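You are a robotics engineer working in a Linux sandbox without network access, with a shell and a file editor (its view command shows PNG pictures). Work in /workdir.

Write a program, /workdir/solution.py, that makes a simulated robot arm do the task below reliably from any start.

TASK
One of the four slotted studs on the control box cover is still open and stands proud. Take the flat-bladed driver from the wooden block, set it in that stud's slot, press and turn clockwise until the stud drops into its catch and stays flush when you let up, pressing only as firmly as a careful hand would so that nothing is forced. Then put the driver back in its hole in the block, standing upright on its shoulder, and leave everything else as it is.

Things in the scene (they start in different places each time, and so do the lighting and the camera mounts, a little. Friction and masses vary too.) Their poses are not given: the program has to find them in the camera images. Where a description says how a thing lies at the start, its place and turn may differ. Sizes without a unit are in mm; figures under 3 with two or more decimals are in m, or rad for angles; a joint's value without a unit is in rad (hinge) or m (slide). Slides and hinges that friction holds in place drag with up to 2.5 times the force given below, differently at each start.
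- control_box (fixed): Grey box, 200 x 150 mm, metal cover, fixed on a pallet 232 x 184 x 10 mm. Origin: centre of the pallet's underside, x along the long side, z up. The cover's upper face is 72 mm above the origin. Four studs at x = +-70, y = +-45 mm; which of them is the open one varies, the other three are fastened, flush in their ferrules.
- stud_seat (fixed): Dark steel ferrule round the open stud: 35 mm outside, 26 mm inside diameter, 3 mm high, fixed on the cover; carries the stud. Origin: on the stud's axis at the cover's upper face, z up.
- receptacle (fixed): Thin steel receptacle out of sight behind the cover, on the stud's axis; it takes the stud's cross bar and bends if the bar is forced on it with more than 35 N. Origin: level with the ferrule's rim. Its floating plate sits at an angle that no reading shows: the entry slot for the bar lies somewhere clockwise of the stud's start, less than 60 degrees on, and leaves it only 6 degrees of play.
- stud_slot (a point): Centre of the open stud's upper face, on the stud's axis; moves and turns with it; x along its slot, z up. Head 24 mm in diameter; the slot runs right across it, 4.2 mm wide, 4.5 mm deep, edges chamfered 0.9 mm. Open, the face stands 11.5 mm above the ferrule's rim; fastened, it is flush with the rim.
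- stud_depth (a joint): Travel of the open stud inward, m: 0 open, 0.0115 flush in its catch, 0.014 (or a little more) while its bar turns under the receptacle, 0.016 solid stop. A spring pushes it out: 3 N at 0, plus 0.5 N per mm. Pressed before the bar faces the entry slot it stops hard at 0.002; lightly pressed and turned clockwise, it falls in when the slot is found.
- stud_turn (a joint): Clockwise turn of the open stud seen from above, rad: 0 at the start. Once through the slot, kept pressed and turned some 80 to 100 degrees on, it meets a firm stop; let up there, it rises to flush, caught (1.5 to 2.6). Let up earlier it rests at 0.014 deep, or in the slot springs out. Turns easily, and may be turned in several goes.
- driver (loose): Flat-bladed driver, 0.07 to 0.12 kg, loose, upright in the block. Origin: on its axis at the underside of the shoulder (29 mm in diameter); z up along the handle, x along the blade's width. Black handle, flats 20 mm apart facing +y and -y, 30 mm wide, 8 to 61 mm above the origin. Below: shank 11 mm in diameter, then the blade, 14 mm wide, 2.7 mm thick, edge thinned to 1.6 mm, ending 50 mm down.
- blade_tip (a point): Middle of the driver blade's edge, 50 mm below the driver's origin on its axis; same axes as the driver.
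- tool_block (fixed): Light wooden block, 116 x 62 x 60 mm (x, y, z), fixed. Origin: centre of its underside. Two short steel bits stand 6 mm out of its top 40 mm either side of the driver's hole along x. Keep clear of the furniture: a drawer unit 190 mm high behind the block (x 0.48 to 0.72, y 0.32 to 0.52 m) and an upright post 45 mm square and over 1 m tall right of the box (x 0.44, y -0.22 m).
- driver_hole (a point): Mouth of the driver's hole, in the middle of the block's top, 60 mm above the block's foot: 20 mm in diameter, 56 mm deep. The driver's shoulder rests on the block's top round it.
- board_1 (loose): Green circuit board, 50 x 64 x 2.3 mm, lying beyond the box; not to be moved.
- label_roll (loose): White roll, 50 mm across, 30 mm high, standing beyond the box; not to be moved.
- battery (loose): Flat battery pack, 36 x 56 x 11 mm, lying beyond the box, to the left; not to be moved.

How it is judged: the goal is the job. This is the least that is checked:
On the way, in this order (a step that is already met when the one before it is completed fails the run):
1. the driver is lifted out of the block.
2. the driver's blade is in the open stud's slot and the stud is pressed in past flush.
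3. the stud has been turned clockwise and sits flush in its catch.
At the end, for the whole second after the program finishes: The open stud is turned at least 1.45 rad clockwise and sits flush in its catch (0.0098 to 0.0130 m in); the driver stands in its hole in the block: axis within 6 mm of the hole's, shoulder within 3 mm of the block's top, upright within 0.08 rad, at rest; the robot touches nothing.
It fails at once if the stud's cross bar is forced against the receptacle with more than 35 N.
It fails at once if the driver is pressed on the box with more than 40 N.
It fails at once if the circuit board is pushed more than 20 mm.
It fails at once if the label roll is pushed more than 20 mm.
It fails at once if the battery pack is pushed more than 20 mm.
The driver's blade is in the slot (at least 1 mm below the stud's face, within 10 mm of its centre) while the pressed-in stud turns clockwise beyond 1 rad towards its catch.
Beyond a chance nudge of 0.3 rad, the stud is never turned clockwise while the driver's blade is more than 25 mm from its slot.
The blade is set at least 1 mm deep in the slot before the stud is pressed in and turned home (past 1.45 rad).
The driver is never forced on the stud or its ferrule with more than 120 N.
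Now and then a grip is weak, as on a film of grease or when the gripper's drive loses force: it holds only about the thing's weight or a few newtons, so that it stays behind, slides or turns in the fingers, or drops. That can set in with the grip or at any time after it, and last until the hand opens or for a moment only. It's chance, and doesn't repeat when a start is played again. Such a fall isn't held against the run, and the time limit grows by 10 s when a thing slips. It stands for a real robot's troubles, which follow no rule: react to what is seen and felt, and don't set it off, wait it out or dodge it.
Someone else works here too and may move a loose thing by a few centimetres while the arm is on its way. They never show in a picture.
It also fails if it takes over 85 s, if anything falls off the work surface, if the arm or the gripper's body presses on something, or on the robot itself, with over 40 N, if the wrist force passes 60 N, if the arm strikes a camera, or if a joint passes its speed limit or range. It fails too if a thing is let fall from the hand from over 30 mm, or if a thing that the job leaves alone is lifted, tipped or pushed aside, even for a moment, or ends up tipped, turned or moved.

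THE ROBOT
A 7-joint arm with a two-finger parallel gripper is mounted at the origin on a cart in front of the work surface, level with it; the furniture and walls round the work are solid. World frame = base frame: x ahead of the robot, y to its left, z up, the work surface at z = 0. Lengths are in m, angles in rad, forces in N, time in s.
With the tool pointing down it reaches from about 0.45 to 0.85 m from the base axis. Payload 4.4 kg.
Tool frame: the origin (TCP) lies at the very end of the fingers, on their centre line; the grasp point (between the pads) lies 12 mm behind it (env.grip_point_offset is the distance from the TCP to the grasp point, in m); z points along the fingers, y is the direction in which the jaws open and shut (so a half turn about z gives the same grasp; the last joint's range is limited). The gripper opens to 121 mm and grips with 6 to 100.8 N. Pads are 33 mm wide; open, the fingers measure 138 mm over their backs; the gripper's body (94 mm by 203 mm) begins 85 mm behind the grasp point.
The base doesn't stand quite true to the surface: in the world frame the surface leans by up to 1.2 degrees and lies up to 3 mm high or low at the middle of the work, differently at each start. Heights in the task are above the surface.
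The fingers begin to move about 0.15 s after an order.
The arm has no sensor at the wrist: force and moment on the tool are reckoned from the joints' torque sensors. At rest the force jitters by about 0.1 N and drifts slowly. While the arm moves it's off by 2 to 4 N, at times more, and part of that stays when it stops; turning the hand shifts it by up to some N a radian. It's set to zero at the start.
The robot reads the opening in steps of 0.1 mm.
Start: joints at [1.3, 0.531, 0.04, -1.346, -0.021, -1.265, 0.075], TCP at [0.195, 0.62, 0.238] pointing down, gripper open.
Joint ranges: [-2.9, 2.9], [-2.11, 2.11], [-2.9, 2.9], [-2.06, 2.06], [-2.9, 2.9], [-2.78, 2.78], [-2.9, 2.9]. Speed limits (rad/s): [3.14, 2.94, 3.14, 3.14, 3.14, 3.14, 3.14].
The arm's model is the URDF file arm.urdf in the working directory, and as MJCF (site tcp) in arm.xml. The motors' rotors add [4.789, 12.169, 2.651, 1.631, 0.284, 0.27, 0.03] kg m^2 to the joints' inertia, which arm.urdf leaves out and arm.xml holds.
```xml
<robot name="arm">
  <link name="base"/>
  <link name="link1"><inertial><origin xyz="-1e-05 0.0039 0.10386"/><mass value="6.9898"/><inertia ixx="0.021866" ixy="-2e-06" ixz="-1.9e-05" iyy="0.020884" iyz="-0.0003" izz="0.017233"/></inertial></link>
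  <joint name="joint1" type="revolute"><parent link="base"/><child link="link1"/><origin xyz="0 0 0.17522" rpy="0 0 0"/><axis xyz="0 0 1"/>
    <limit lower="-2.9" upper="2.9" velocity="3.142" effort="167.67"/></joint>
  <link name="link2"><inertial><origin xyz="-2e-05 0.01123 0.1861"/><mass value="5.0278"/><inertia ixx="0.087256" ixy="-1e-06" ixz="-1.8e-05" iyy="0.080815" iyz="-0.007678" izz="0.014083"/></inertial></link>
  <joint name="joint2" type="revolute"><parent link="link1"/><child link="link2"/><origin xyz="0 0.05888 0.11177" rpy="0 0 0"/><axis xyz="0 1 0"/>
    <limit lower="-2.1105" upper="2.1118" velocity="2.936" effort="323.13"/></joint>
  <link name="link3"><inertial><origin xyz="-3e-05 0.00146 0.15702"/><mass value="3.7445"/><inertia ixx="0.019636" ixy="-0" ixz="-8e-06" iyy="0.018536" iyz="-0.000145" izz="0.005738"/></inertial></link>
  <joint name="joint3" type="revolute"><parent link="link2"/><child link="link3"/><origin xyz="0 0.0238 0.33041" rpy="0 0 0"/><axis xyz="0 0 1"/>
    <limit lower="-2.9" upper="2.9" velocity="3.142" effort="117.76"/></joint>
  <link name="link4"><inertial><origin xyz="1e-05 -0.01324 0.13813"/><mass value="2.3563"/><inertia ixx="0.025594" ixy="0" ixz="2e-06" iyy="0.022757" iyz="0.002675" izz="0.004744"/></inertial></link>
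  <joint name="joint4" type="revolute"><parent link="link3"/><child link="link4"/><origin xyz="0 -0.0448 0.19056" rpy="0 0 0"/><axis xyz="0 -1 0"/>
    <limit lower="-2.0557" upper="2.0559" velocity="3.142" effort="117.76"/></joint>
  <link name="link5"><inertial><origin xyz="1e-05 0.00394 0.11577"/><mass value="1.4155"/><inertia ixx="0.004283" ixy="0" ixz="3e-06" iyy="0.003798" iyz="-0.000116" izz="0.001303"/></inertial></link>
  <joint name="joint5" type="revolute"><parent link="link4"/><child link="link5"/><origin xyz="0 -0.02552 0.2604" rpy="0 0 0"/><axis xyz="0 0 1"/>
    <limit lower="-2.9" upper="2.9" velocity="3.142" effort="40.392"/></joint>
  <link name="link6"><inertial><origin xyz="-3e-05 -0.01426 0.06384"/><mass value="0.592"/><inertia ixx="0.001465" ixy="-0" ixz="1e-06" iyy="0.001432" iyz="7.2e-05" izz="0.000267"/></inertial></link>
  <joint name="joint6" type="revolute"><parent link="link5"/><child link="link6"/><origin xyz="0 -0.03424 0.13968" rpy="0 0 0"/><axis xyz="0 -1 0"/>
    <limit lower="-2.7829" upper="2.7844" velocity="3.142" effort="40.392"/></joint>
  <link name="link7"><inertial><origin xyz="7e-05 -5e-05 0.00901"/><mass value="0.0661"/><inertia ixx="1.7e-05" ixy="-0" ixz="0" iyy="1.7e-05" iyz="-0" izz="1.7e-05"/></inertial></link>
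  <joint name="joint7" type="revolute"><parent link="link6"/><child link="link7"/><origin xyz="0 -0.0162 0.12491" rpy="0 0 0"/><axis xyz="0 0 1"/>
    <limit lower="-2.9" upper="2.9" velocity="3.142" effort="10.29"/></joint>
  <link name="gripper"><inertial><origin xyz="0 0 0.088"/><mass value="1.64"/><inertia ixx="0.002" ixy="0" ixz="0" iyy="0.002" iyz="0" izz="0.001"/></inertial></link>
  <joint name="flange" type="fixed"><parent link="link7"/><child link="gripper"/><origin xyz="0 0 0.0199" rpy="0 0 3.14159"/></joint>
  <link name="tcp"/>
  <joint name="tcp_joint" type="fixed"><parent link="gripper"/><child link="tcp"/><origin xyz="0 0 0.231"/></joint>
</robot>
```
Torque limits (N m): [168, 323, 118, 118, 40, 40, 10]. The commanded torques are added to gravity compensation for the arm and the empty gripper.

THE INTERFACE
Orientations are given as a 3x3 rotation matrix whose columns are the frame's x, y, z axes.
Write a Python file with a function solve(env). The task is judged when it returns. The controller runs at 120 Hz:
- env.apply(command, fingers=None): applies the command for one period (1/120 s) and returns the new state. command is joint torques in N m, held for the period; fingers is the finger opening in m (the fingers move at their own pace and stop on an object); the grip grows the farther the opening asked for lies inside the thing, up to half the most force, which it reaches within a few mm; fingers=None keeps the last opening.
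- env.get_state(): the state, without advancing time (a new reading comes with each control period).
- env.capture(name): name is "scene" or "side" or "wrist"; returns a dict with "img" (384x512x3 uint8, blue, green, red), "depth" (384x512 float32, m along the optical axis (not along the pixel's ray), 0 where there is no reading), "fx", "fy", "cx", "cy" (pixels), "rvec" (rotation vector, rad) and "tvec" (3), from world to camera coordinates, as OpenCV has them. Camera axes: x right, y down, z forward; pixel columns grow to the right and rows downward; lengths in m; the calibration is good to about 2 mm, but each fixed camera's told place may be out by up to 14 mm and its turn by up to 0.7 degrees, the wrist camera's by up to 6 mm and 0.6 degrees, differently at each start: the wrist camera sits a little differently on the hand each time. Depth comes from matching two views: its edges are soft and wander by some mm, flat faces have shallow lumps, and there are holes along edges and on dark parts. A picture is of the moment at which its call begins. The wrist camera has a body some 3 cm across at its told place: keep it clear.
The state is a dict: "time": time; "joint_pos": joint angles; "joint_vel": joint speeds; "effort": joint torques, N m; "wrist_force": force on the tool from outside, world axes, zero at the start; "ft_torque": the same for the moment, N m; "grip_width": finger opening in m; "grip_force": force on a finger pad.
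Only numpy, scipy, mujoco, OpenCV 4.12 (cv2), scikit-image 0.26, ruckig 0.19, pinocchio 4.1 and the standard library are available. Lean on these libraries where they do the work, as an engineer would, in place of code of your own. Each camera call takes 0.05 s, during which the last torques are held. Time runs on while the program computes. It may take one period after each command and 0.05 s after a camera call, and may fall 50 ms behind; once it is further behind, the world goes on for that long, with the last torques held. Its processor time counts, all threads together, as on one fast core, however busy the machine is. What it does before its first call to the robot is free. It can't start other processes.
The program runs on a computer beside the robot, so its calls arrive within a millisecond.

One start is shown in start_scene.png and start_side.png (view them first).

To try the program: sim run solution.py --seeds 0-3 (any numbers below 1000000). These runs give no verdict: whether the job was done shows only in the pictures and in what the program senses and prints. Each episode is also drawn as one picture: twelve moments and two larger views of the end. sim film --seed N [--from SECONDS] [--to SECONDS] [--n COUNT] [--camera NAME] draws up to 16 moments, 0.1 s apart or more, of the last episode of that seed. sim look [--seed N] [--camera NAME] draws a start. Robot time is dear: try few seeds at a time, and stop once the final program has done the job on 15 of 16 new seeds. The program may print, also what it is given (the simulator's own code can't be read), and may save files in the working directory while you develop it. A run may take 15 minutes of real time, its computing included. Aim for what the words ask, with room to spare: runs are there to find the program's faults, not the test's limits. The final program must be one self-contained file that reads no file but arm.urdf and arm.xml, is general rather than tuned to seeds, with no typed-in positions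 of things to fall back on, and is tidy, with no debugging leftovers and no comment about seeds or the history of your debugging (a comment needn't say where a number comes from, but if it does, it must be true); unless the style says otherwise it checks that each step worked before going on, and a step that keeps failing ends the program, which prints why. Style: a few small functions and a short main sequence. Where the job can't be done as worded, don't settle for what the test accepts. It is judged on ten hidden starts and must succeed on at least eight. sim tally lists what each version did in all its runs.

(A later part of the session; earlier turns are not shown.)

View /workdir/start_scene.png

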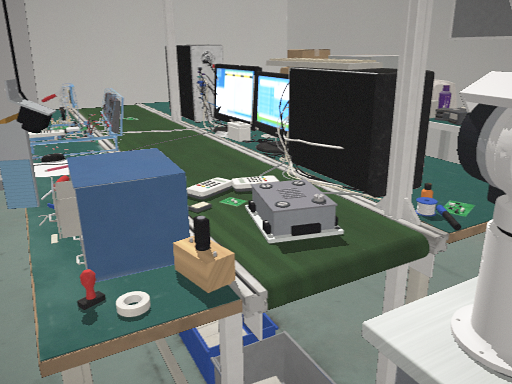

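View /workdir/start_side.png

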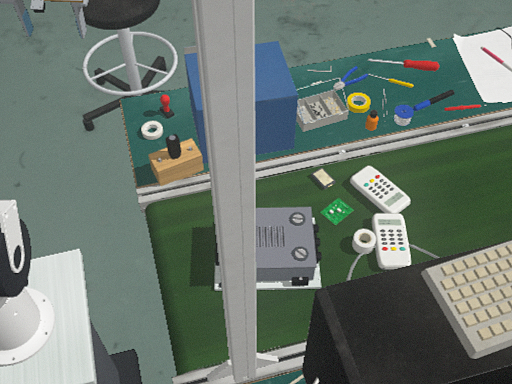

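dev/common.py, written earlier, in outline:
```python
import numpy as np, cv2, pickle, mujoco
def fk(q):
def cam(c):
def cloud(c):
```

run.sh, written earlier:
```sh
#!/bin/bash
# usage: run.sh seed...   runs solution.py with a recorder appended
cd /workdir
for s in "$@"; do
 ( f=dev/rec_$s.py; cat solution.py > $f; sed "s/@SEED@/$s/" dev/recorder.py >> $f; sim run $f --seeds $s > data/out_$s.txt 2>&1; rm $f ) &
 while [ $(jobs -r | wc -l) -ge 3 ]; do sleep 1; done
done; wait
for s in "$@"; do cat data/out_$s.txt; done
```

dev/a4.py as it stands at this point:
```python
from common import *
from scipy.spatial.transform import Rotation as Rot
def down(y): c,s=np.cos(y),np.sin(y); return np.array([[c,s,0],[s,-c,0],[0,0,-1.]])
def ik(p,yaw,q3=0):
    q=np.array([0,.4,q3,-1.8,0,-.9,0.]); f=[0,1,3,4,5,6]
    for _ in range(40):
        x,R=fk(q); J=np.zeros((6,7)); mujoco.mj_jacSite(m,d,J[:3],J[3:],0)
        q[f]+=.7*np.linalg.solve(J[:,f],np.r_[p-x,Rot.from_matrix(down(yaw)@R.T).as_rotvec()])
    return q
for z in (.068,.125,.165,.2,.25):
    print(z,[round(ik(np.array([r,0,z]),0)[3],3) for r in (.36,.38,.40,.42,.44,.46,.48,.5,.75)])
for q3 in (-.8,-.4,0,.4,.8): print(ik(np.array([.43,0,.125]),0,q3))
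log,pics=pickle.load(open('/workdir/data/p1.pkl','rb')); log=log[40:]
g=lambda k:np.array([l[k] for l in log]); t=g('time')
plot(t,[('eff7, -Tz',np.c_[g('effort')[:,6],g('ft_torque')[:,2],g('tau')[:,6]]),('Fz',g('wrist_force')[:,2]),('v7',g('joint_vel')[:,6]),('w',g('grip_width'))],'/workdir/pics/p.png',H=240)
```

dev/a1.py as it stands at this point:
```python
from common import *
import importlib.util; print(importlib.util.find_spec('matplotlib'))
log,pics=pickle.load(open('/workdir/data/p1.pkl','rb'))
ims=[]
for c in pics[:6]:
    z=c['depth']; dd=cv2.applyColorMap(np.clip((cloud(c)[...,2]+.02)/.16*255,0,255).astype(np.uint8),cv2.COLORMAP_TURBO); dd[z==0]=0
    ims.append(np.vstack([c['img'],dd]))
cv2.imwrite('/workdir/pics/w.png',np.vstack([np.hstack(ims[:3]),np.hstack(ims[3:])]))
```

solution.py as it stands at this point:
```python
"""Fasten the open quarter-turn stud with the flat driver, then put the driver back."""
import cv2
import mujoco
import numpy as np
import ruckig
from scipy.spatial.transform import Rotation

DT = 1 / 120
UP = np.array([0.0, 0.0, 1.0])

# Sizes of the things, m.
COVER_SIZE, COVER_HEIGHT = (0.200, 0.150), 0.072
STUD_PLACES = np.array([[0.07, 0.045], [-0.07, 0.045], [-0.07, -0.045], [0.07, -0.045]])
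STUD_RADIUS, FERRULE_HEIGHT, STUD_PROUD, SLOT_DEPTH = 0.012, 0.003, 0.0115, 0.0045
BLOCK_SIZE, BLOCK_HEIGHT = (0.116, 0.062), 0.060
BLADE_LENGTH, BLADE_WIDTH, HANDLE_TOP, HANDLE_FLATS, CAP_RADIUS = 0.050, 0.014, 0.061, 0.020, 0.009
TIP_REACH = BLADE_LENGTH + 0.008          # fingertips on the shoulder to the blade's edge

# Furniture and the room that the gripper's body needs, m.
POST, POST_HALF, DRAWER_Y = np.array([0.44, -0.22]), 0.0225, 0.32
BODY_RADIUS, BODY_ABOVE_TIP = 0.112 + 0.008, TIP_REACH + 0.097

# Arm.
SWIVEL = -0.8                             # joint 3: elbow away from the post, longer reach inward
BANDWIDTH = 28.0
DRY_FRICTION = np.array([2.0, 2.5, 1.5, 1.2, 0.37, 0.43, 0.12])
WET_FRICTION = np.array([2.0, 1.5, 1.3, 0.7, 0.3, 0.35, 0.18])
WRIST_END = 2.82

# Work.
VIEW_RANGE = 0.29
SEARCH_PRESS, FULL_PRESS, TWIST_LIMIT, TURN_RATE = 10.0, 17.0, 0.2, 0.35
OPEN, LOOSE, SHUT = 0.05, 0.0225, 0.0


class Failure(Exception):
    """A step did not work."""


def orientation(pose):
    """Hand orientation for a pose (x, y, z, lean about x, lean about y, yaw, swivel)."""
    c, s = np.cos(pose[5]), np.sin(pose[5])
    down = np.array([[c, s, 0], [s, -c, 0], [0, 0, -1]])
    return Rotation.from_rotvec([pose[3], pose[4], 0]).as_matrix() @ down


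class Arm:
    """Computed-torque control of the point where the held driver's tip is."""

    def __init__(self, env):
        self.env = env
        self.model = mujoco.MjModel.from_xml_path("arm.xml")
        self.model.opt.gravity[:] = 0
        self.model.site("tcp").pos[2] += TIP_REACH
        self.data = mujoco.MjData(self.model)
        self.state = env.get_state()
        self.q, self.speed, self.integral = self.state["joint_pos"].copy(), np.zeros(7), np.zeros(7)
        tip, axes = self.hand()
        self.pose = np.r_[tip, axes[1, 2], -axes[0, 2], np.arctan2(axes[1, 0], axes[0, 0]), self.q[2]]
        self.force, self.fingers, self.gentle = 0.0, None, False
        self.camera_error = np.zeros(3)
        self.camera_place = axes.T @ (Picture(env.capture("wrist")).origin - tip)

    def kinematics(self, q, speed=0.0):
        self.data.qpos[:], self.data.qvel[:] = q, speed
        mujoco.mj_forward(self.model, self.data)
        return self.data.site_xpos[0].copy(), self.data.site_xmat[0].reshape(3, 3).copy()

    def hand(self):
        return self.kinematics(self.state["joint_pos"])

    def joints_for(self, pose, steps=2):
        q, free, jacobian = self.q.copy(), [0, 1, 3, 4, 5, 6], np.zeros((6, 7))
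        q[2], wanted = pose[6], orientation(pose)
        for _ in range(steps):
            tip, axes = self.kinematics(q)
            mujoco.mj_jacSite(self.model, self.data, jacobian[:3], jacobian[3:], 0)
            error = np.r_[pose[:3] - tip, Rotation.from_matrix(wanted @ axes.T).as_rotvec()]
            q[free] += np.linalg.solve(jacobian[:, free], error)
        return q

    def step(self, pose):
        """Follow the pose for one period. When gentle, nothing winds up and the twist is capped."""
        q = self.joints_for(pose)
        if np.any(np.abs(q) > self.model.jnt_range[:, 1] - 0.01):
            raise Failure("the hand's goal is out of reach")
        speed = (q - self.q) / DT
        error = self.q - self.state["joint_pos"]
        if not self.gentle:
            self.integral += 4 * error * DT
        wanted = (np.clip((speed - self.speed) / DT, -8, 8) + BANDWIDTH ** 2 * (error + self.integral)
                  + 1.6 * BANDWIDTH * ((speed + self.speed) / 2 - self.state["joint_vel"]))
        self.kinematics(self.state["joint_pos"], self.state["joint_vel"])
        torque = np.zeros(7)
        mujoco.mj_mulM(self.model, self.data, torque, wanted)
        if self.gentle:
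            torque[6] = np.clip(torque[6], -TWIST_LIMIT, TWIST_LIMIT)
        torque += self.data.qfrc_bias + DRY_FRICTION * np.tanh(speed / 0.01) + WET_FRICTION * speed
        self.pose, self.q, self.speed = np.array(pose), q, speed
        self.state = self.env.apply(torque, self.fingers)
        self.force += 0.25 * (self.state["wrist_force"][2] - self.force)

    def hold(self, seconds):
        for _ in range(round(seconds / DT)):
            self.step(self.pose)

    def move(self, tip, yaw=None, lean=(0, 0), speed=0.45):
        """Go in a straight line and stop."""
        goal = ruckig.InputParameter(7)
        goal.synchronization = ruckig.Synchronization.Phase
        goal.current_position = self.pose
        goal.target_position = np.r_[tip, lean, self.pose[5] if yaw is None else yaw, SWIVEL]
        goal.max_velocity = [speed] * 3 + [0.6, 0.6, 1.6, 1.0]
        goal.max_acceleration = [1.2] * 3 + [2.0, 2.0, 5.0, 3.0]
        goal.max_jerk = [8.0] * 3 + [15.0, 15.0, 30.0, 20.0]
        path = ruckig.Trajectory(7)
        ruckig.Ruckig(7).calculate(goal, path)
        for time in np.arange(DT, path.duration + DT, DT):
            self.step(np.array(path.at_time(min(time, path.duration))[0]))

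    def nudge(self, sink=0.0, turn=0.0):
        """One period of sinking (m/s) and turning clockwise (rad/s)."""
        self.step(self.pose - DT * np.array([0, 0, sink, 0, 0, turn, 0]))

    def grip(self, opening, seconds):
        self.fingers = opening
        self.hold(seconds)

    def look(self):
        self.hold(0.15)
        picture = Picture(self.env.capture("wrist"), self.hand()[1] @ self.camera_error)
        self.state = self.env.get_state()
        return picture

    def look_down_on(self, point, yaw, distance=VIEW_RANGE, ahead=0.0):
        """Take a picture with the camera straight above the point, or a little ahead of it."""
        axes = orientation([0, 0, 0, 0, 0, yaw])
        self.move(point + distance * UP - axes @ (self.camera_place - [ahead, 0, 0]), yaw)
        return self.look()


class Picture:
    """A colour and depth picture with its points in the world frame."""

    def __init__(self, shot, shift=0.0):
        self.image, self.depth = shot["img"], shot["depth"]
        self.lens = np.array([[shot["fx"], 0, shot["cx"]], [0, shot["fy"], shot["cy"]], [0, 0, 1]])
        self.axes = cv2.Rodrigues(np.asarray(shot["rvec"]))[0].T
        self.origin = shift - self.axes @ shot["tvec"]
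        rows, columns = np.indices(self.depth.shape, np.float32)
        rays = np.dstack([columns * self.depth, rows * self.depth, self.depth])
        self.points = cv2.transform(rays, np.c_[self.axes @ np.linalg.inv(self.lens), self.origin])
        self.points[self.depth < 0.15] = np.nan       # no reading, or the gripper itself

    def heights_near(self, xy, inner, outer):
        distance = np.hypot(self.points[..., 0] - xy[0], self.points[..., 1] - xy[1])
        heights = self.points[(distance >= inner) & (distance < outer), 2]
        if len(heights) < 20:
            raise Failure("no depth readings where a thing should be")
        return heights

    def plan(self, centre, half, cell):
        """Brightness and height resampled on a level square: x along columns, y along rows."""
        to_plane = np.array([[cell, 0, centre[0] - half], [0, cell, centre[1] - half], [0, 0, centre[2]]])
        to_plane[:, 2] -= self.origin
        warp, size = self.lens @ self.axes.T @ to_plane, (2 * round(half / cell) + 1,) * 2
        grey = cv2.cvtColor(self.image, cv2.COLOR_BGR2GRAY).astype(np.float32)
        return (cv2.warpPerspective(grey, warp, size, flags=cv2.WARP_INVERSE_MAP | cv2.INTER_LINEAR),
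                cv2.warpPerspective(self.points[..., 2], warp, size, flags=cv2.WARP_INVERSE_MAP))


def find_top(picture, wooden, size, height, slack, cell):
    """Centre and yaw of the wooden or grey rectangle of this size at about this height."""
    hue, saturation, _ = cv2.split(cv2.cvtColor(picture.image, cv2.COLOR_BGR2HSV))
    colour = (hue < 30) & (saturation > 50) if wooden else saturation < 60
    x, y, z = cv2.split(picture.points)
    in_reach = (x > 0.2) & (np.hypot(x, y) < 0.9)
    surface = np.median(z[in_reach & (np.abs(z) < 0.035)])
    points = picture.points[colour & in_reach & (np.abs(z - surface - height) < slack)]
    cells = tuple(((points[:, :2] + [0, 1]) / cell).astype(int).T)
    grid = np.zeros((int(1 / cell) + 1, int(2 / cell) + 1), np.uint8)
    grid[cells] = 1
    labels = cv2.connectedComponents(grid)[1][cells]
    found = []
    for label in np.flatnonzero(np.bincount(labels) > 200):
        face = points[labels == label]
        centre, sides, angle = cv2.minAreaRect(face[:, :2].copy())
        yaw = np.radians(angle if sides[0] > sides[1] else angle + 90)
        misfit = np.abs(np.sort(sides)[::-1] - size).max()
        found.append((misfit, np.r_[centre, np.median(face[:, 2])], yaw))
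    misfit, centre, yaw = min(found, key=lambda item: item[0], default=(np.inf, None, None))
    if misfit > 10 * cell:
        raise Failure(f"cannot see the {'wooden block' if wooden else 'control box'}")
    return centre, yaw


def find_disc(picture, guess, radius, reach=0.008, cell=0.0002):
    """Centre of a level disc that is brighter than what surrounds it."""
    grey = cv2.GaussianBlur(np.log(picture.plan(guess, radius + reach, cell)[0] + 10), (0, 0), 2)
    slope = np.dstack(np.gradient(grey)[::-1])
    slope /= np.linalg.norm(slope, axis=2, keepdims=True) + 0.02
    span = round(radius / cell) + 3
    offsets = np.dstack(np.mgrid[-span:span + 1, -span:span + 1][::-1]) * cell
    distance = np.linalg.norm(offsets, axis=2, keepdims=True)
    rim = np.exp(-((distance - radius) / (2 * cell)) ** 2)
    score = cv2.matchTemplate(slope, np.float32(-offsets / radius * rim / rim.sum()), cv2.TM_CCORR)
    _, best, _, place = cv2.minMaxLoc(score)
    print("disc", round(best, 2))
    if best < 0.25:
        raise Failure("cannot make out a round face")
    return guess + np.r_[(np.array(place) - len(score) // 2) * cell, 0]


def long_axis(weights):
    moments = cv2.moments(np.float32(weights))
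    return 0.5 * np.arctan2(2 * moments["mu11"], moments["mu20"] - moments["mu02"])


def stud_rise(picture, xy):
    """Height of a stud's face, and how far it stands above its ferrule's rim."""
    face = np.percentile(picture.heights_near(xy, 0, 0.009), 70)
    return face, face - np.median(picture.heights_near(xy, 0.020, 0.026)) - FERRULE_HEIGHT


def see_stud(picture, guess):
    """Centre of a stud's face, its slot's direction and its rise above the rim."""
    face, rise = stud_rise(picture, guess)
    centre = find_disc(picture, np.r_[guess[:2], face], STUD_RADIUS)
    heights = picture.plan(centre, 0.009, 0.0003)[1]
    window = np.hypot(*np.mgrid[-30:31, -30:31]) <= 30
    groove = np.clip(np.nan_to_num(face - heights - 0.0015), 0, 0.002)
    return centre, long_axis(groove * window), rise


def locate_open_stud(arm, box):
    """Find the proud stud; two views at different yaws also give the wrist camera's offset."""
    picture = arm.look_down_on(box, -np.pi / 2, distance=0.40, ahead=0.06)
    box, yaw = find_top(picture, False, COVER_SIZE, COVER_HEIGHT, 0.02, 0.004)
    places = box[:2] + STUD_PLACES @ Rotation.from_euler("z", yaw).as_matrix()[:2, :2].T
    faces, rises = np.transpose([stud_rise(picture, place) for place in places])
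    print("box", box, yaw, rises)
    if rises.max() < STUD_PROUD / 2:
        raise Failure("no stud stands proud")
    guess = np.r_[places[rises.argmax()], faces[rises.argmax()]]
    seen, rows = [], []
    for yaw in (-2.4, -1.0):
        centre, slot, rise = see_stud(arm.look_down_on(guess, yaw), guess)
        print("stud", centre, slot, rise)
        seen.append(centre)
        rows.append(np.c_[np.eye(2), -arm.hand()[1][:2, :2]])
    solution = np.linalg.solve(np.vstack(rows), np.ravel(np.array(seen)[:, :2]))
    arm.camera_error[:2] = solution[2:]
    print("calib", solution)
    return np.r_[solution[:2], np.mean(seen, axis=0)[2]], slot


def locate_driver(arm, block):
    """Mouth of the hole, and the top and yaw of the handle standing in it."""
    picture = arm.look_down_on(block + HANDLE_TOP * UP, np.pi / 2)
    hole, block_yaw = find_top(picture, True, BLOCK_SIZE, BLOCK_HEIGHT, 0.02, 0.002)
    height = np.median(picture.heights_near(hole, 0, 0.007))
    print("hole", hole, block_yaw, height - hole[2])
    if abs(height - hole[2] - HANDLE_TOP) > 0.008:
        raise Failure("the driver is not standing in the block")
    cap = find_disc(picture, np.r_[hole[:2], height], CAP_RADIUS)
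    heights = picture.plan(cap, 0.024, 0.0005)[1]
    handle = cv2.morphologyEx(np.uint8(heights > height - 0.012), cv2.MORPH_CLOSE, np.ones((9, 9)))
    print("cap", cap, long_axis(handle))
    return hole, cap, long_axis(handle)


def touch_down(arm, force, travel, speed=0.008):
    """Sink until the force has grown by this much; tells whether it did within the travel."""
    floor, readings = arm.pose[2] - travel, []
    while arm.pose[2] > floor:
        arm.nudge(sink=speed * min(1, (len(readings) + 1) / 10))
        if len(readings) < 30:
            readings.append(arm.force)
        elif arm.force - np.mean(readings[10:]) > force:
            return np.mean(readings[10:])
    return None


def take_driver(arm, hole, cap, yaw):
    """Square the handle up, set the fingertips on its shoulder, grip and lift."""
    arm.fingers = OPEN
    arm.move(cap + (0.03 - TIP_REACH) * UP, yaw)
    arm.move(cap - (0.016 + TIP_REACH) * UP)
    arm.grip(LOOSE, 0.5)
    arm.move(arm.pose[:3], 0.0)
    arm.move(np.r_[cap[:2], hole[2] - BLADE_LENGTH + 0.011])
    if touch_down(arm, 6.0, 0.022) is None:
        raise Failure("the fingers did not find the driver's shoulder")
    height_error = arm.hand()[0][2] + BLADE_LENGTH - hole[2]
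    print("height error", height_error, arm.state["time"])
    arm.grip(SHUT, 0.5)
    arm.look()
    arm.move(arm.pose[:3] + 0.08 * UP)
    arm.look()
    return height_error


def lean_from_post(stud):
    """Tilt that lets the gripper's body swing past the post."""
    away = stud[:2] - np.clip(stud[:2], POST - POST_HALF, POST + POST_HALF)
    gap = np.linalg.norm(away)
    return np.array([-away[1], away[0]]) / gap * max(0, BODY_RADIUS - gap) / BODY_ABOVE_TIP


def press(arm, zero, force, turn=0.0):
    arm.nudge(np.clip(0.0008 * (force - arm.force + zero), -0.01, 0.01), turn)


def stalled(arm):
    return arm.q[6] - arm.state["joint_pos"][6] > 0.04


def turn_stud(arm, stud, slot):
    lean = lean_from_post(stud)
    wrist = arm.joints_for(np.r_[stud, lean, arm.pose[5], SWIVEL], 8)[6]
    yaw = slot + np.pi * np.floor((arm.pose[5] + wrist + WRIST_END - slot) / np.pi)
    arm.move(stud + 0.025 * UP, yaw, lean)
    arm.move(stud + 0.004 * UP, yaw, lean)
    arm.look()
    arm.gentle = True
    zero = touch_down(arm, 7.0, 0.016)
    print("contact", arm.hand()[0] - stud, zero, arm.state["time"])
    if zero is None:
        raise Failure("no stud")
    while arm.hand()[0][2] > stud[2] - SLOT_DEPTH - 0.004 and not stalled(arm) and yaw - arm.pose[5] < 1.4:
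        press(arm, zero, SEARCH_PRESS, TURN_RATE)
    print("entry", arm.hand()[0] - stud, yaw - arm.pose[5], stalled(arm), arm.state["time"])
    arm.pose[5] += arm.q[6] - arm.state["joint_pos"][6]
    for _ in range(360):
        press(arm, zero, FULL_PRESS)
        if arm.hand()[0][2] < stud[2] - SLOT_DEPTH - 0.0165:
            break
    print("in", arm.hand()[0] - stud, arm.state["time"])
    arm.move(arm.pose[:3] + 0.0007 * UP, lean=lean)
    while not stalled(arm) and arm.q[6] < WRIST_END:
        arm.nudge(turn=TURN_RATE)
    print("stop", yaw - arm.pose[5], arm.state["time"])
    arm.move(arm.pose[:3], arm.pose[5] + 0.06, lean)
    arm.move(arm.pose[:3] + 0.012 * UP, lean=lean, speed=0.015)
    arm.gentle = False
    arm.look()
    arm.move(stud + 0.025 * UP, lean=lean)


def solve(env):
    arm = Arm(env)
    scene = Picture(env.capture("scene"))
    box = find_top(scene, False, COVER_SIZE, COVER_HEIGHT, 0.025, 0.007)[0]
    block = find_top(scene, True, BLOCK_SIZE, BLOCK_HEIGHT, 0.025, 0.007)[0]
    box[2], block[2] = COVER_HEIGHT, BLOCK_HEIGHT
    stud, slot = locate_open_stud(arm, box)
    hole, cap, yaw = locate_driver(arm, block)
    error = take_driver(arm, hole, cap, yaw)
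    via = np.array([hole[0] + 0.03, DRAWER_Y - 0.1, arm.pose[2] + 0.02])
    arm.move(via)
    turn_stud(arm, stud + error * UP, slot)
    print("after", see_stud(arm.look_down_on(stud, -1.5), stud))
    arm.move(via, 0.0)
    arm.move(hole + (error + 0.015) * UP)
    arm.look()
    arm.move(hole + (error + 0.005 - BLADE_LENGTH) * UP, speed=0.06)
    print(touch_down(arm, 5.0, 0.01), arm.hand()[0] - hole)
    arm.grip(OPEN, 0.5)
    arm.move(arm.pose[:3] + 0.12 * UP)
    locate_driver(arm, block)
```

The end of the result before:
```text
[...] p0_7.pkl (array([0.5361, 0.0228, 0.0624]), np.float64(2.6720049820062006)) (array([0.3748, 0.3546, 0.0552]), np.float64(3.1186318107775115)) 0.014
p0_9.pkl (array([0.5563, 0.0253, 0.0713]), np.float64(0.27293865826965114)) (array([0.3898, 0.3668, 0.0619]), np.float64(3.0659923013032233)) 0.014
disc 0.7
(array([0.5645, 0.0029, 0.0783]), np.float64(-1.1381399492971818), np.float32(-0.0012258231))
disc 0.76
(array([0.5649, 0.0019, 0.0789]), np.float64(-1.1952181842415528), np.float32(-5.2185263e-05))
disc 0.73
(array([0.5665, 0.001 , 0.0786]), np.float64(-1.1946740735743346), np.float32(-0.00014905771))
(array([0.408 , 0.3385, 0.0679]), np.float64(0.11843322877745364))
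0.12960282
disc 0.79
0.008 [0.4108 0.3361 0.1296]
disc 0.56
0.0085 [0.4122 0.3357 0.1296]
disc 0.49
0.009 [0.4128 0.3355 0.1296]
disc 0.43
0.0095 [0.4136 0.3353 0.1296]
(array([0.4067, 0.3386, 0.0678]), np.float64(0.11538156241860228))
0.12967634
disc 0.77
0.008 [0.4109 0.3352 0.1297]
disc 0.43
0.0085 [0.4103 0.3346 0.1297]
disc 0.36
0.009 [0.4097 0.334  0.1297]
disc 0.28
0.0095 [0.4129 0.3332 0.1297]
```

```bash
cd /workdir; sed -i 's/0.020, 0.009$/0.020, 0.008/' solution.py; dev/run.sh 0
cat > dev/v.py <<'E'
from common import *
import sys
n=sys.argv[1]; log,pics=pickle.load(open(f'/workdir/data/r_{n}.pkl','rb'))
t0,t1=(float(sys.argv[2]),float(sys.argv[3])) if len(sys.argv)>2 else (0,999)
log=[l for l in log if t0<=l['time']<=t1]
g=lambda k:np.array([l[k] for l in log]); t=g('time')
PR=[fk(l['joint_pos']) for l in log]; P=np.array([p+.058*R[:,2] for p,R in PR])
plot(t,[('tip z',P[:,2]*1e3),('xy',(P[:,:2]-np.median(P[:,:2],0))*1e3),('F',g('wrist_force')),('tau7,Tz',np.c_[g('tau')[:,6],g('ft_torque')[:,2]]),('v7',g('joint_vel')[:,6]),('width',g('grip_width').clip(0,.03)*1e3),('gripF',g('grip_force'))],'/workdir/pics/p.png')
ims=[]
for c in pics[2:]:
    z=c['depth']; dd=cv2.applyColorMap(np.clip((z-.15)/.25*255,0,255).astype(np.uint8),cv2.COLORMAP_TURBO); dd[z==0]=0
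    im=np.vstack([c['img'][:330,100:400],dd[:330,100:400]]).copy(); cv2.putText(im,f"{c['s']['time']:.1f}",(2,15),0,.5,(0,255,255)); ims.append(im)
while len(ims)%6: ims.append(ims[0]*0)
cv2.imwrite('/workdir/pics/w.png',np.vstack([np.hstack(ims[i:i+6]) for i in range(0,len(ims),6)]))
E
cd dev; python3 v.py 0
```

```text
seed 0: ran (42.18 s, 0.13 s of it while the program computed)
  peaks (forces smoothed over 0.04 s; joint_speed as a share of its limit): {'wrist_N': 16.54, 'joint_speed': 0.55}
  printed:
    box [ 0.6407 -0.0348  0.0755] 3.1259499111369404 [-0.0009  0.0107 -0.0002 -0.0005]
    disc 0.73
    stud [ 0.7076 -0.0843  0.0891] 0.31139102147653075 0.011277905
    disc 0.78
    stud [ 0.7032 -0.0861  0.0883] 0.3394887374358818 0.010301469
    calib [ 0.7065 -0.0878  0.0032 -0.0018]
    hole [0.4135 0.3388 0.0675] 0.11073047641045498 0.06210710108280182
    disc 0.79
    cap [0.4143 0.3382 0.1296] 0.14986113925563285
    height error -0.0037795102898951355 13.0333
    contact [-0.     -0.0001 -0.0062] -0.25310477672126475 18.6583
    entry [ 0.     -0.0004 -0.0085] 1.2687500000000038 False 22.2833
    in [ 0.0002 -0.0005 -0.0204] 25.2833
    stop 2.9188106551023285 30.175
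    disc 0.77
    after (array([ 0.7067, -0.0878,  0.0777]), np.float64(0.9987796532777982), np.float32(-2.0130537e-06))
    -0.32902909266841146 [-0.      0.     -0.0537]
    hole [0.4137 0.339  0.0675] 0.11571782811811682 0.061912283301353455
    disc 0.8
    cap [0.4135 0.3418 0.1294] 0.032923868222010974
seed 0 drawn, picture: /workdir/pics/film_21_0.png
1 run
```

View /workdir/pics/p.png

View /workdir/pics/w.png

View /workdir/pics/film_21_0.png

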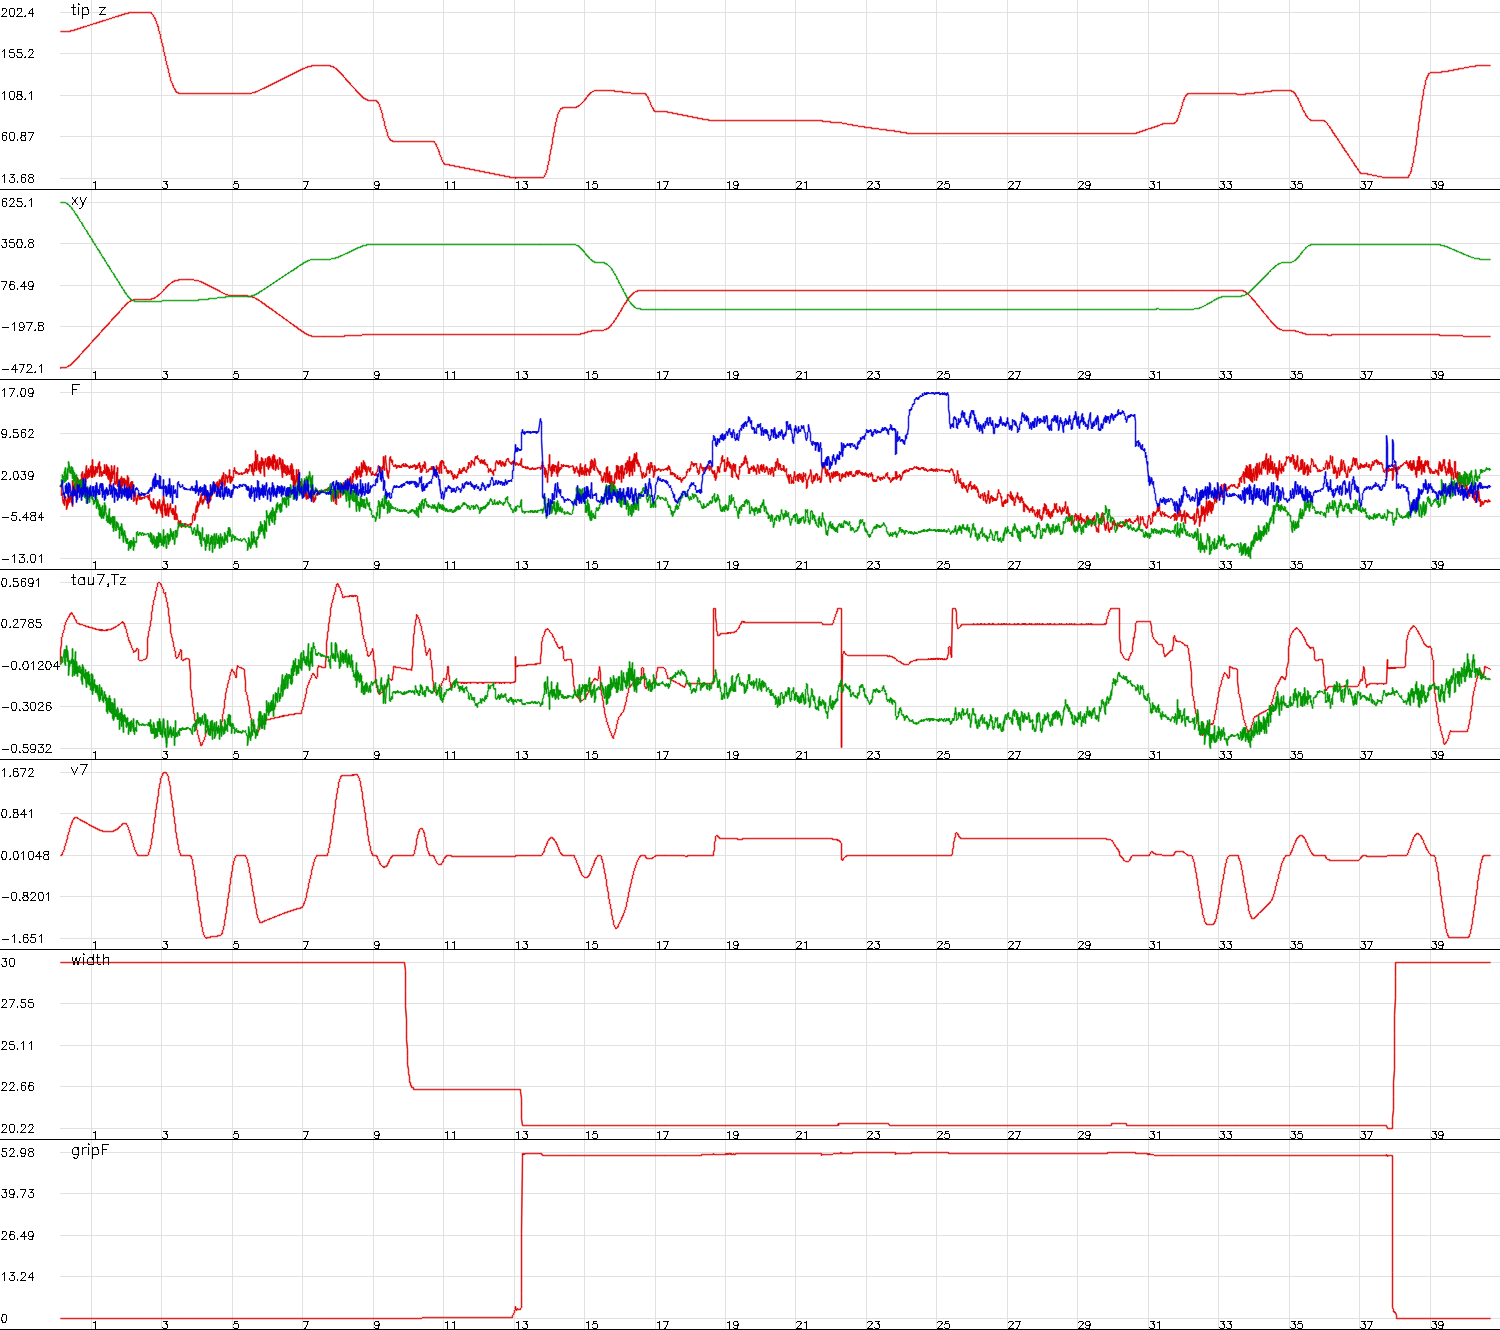

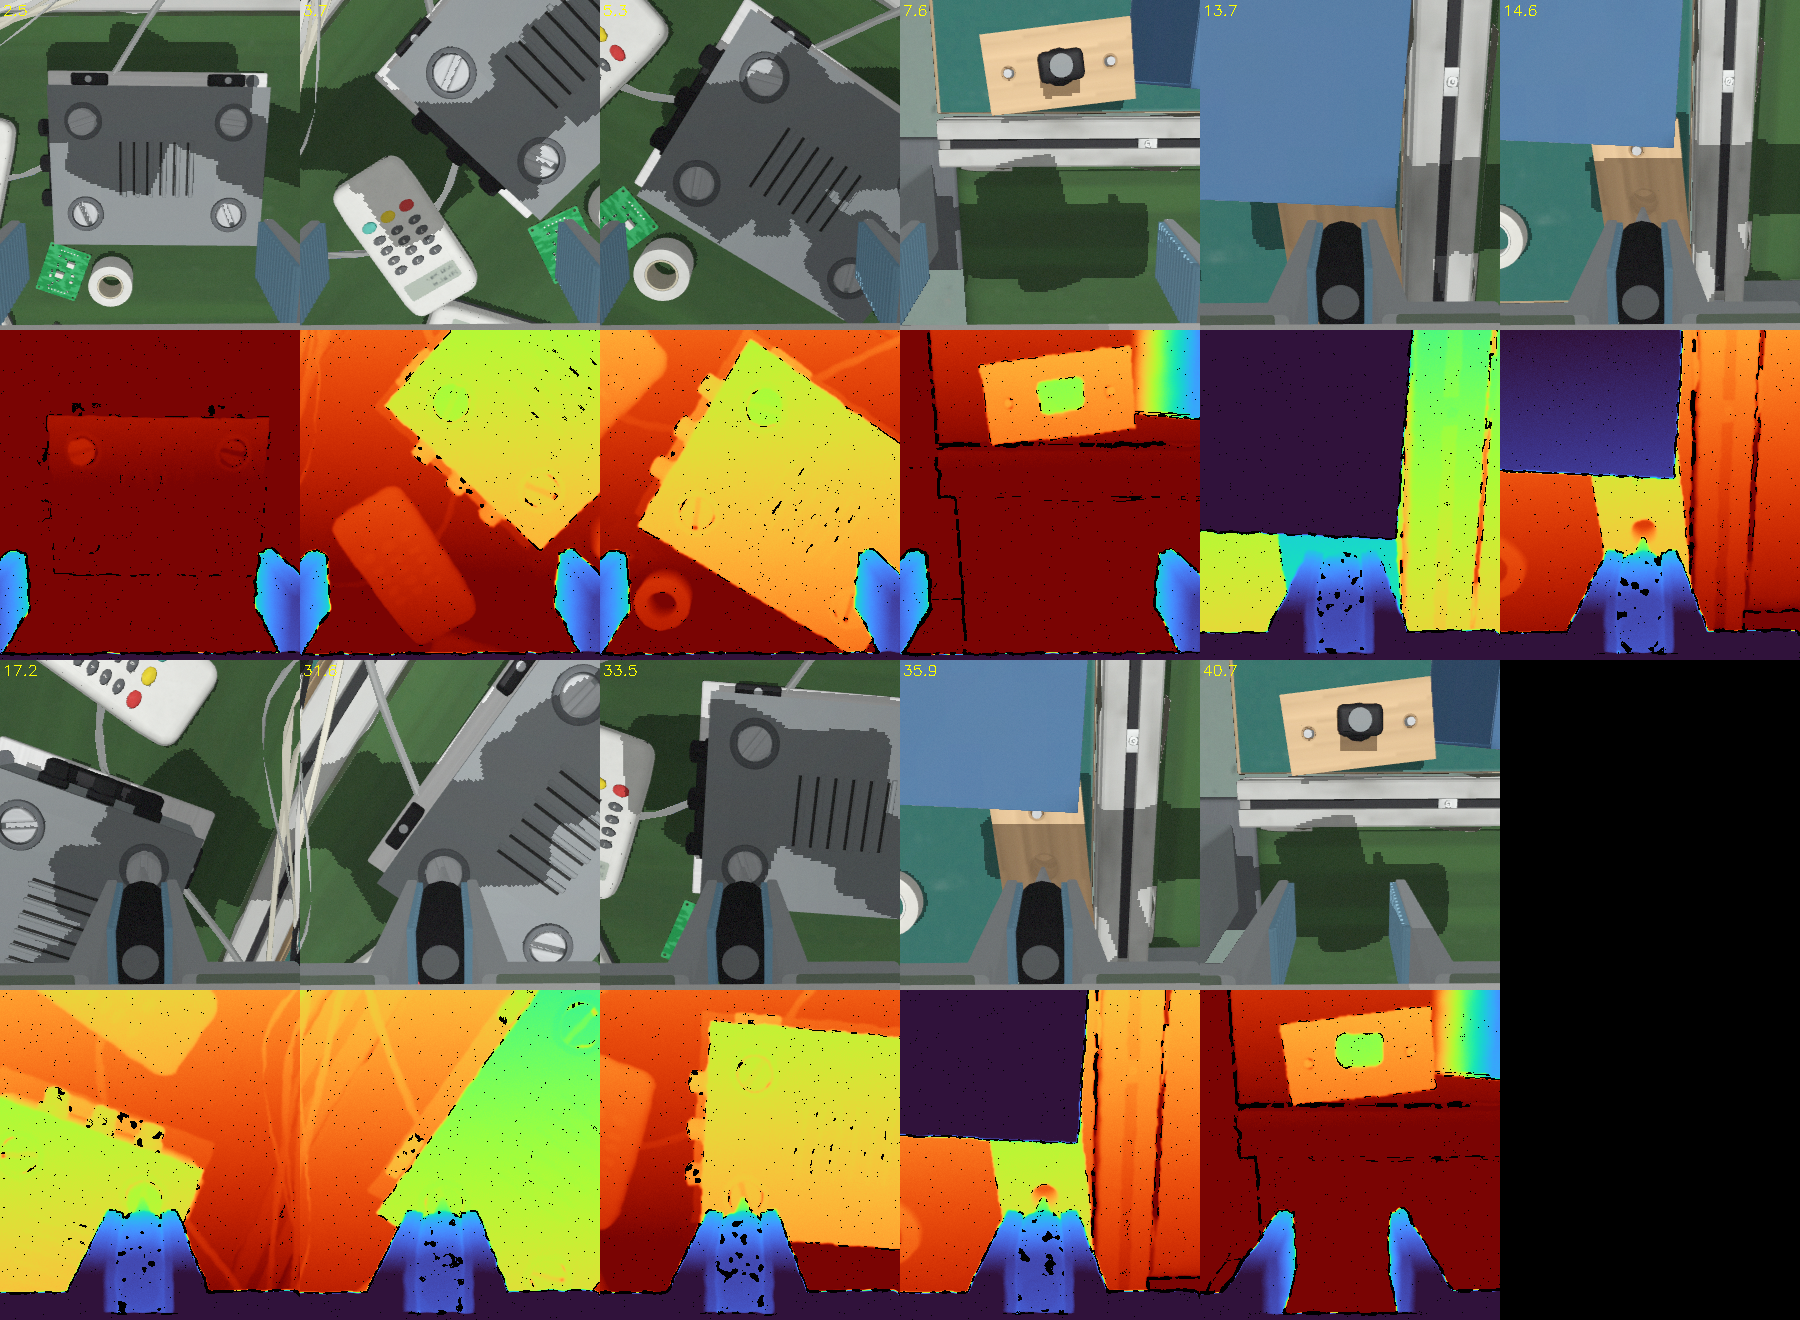

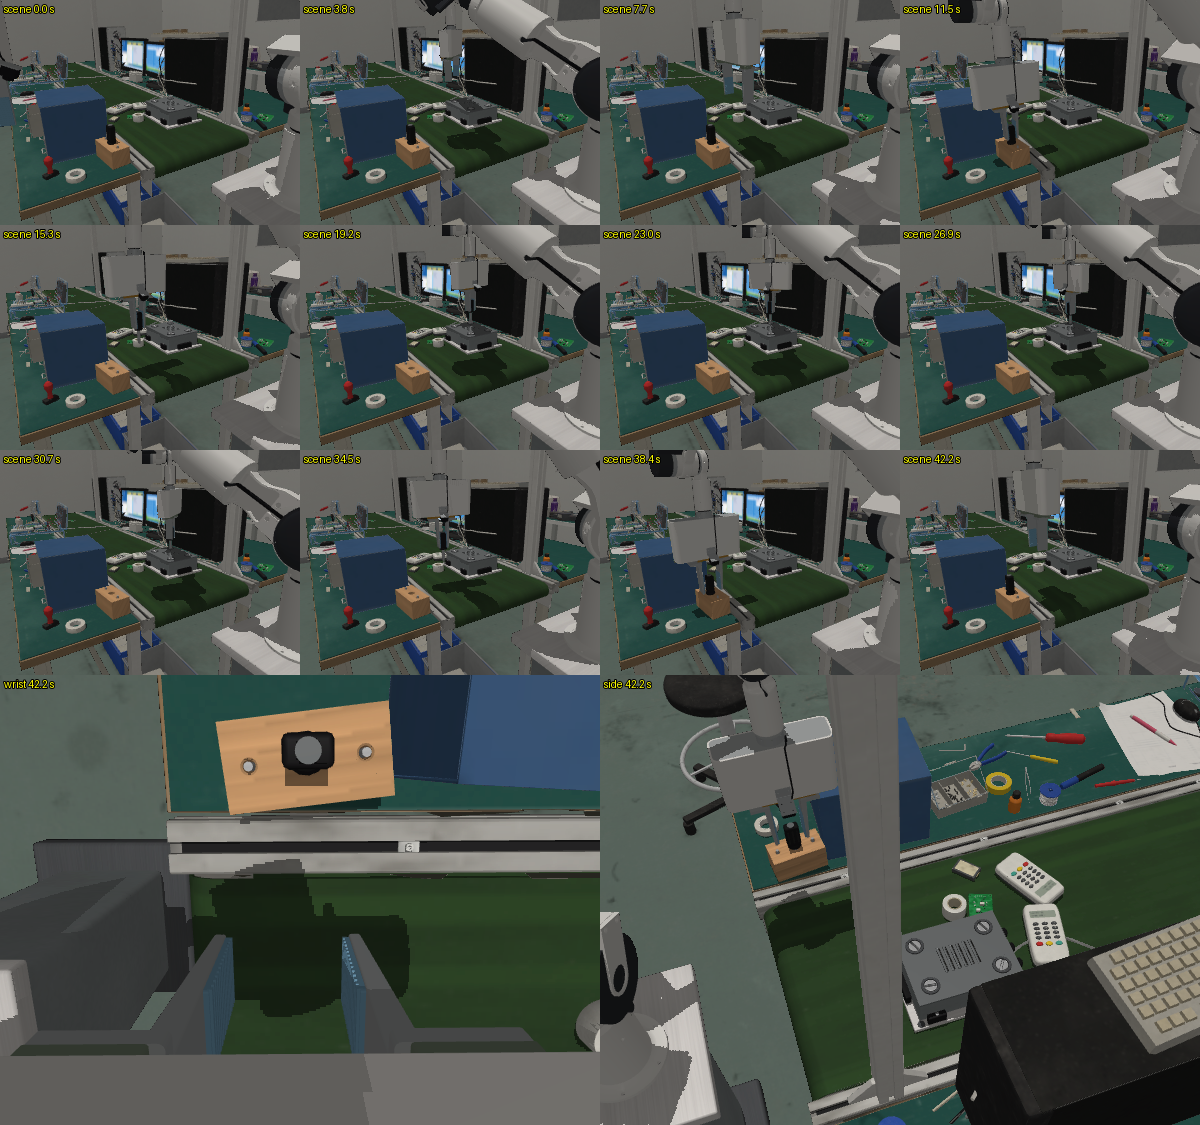

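```bash
cd /workdir/dev; cat > t1.py <<'E'
from common import *
import sys; sys.path.insert(0,'/workdir'); import solution as S
log,pics=pickle.load(open(f'/workdir/data/r_{sys.argv[1]}.pkl','rb'))
im=np.full((700,1500,3),255,np.uint8);k=0
for c in pics:
    if c['name']!='wrist' or c['s']['grip_width']>.03: continue
    p,R=fk(c['s']['joint_pos']); P=(S.Picture(c,R@[.0032,-.0018,0]).points.reshape(-1,3)-p)@R
    P=P[(abs(P[:,1])<.005)&(abs(P[:,0])<.04)&(P[:,2]<.07)]
    top=np.percentile(P[:,2],15); f=P[(P[:,2]>top+.012)&(P[:,2]<top+.042)]
    print(round(c['s']['time'],1),len(P),top,len(f),np.polyfit(f[:,2]-top-.027,f[:,0],1), P[P[:,2]<top+.003].mean(0))
    for x,y,z in P: cv2.circle(im,(int(125+250*k+x*5000),int(330+z*5000)),1,(0,0,0))
    k+=1
cv2.imwrite('/workdir/pics/z.png',im)
E
python3 t1.py 0; python3 v.py 0 17 32
```

View /workdir/pics/z.png

View /workdir/pics/p.png

```text
13.7 2445 -0.058108653156552406 544 [0.009  0.0149] [ 0.0032  0.0001 -0.0577]
14.6 2294 -0.05811036821403719 504 [0.013  0.0146] [ 0.0034  0.0001 -0.0577]
17.2 2764 -0.05787545200145548 543 [0.0096 0.0148] [ 0.003  -0.0001 -0.0574]
31.6 3254 -0.05776393472612784 501 [0.0041 0.0149] [ 0.0032 -0.0001 -0.0575]
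33.5 2179 -0.058108278402570504 454 [0.0158 0.0149] [ 0.0024  0.0001 -0.0576]
35.9 2839 -0.057934365173010254 499 [0.0163 0.0148] [ 0.003  -0.0002 -0.0576]
```

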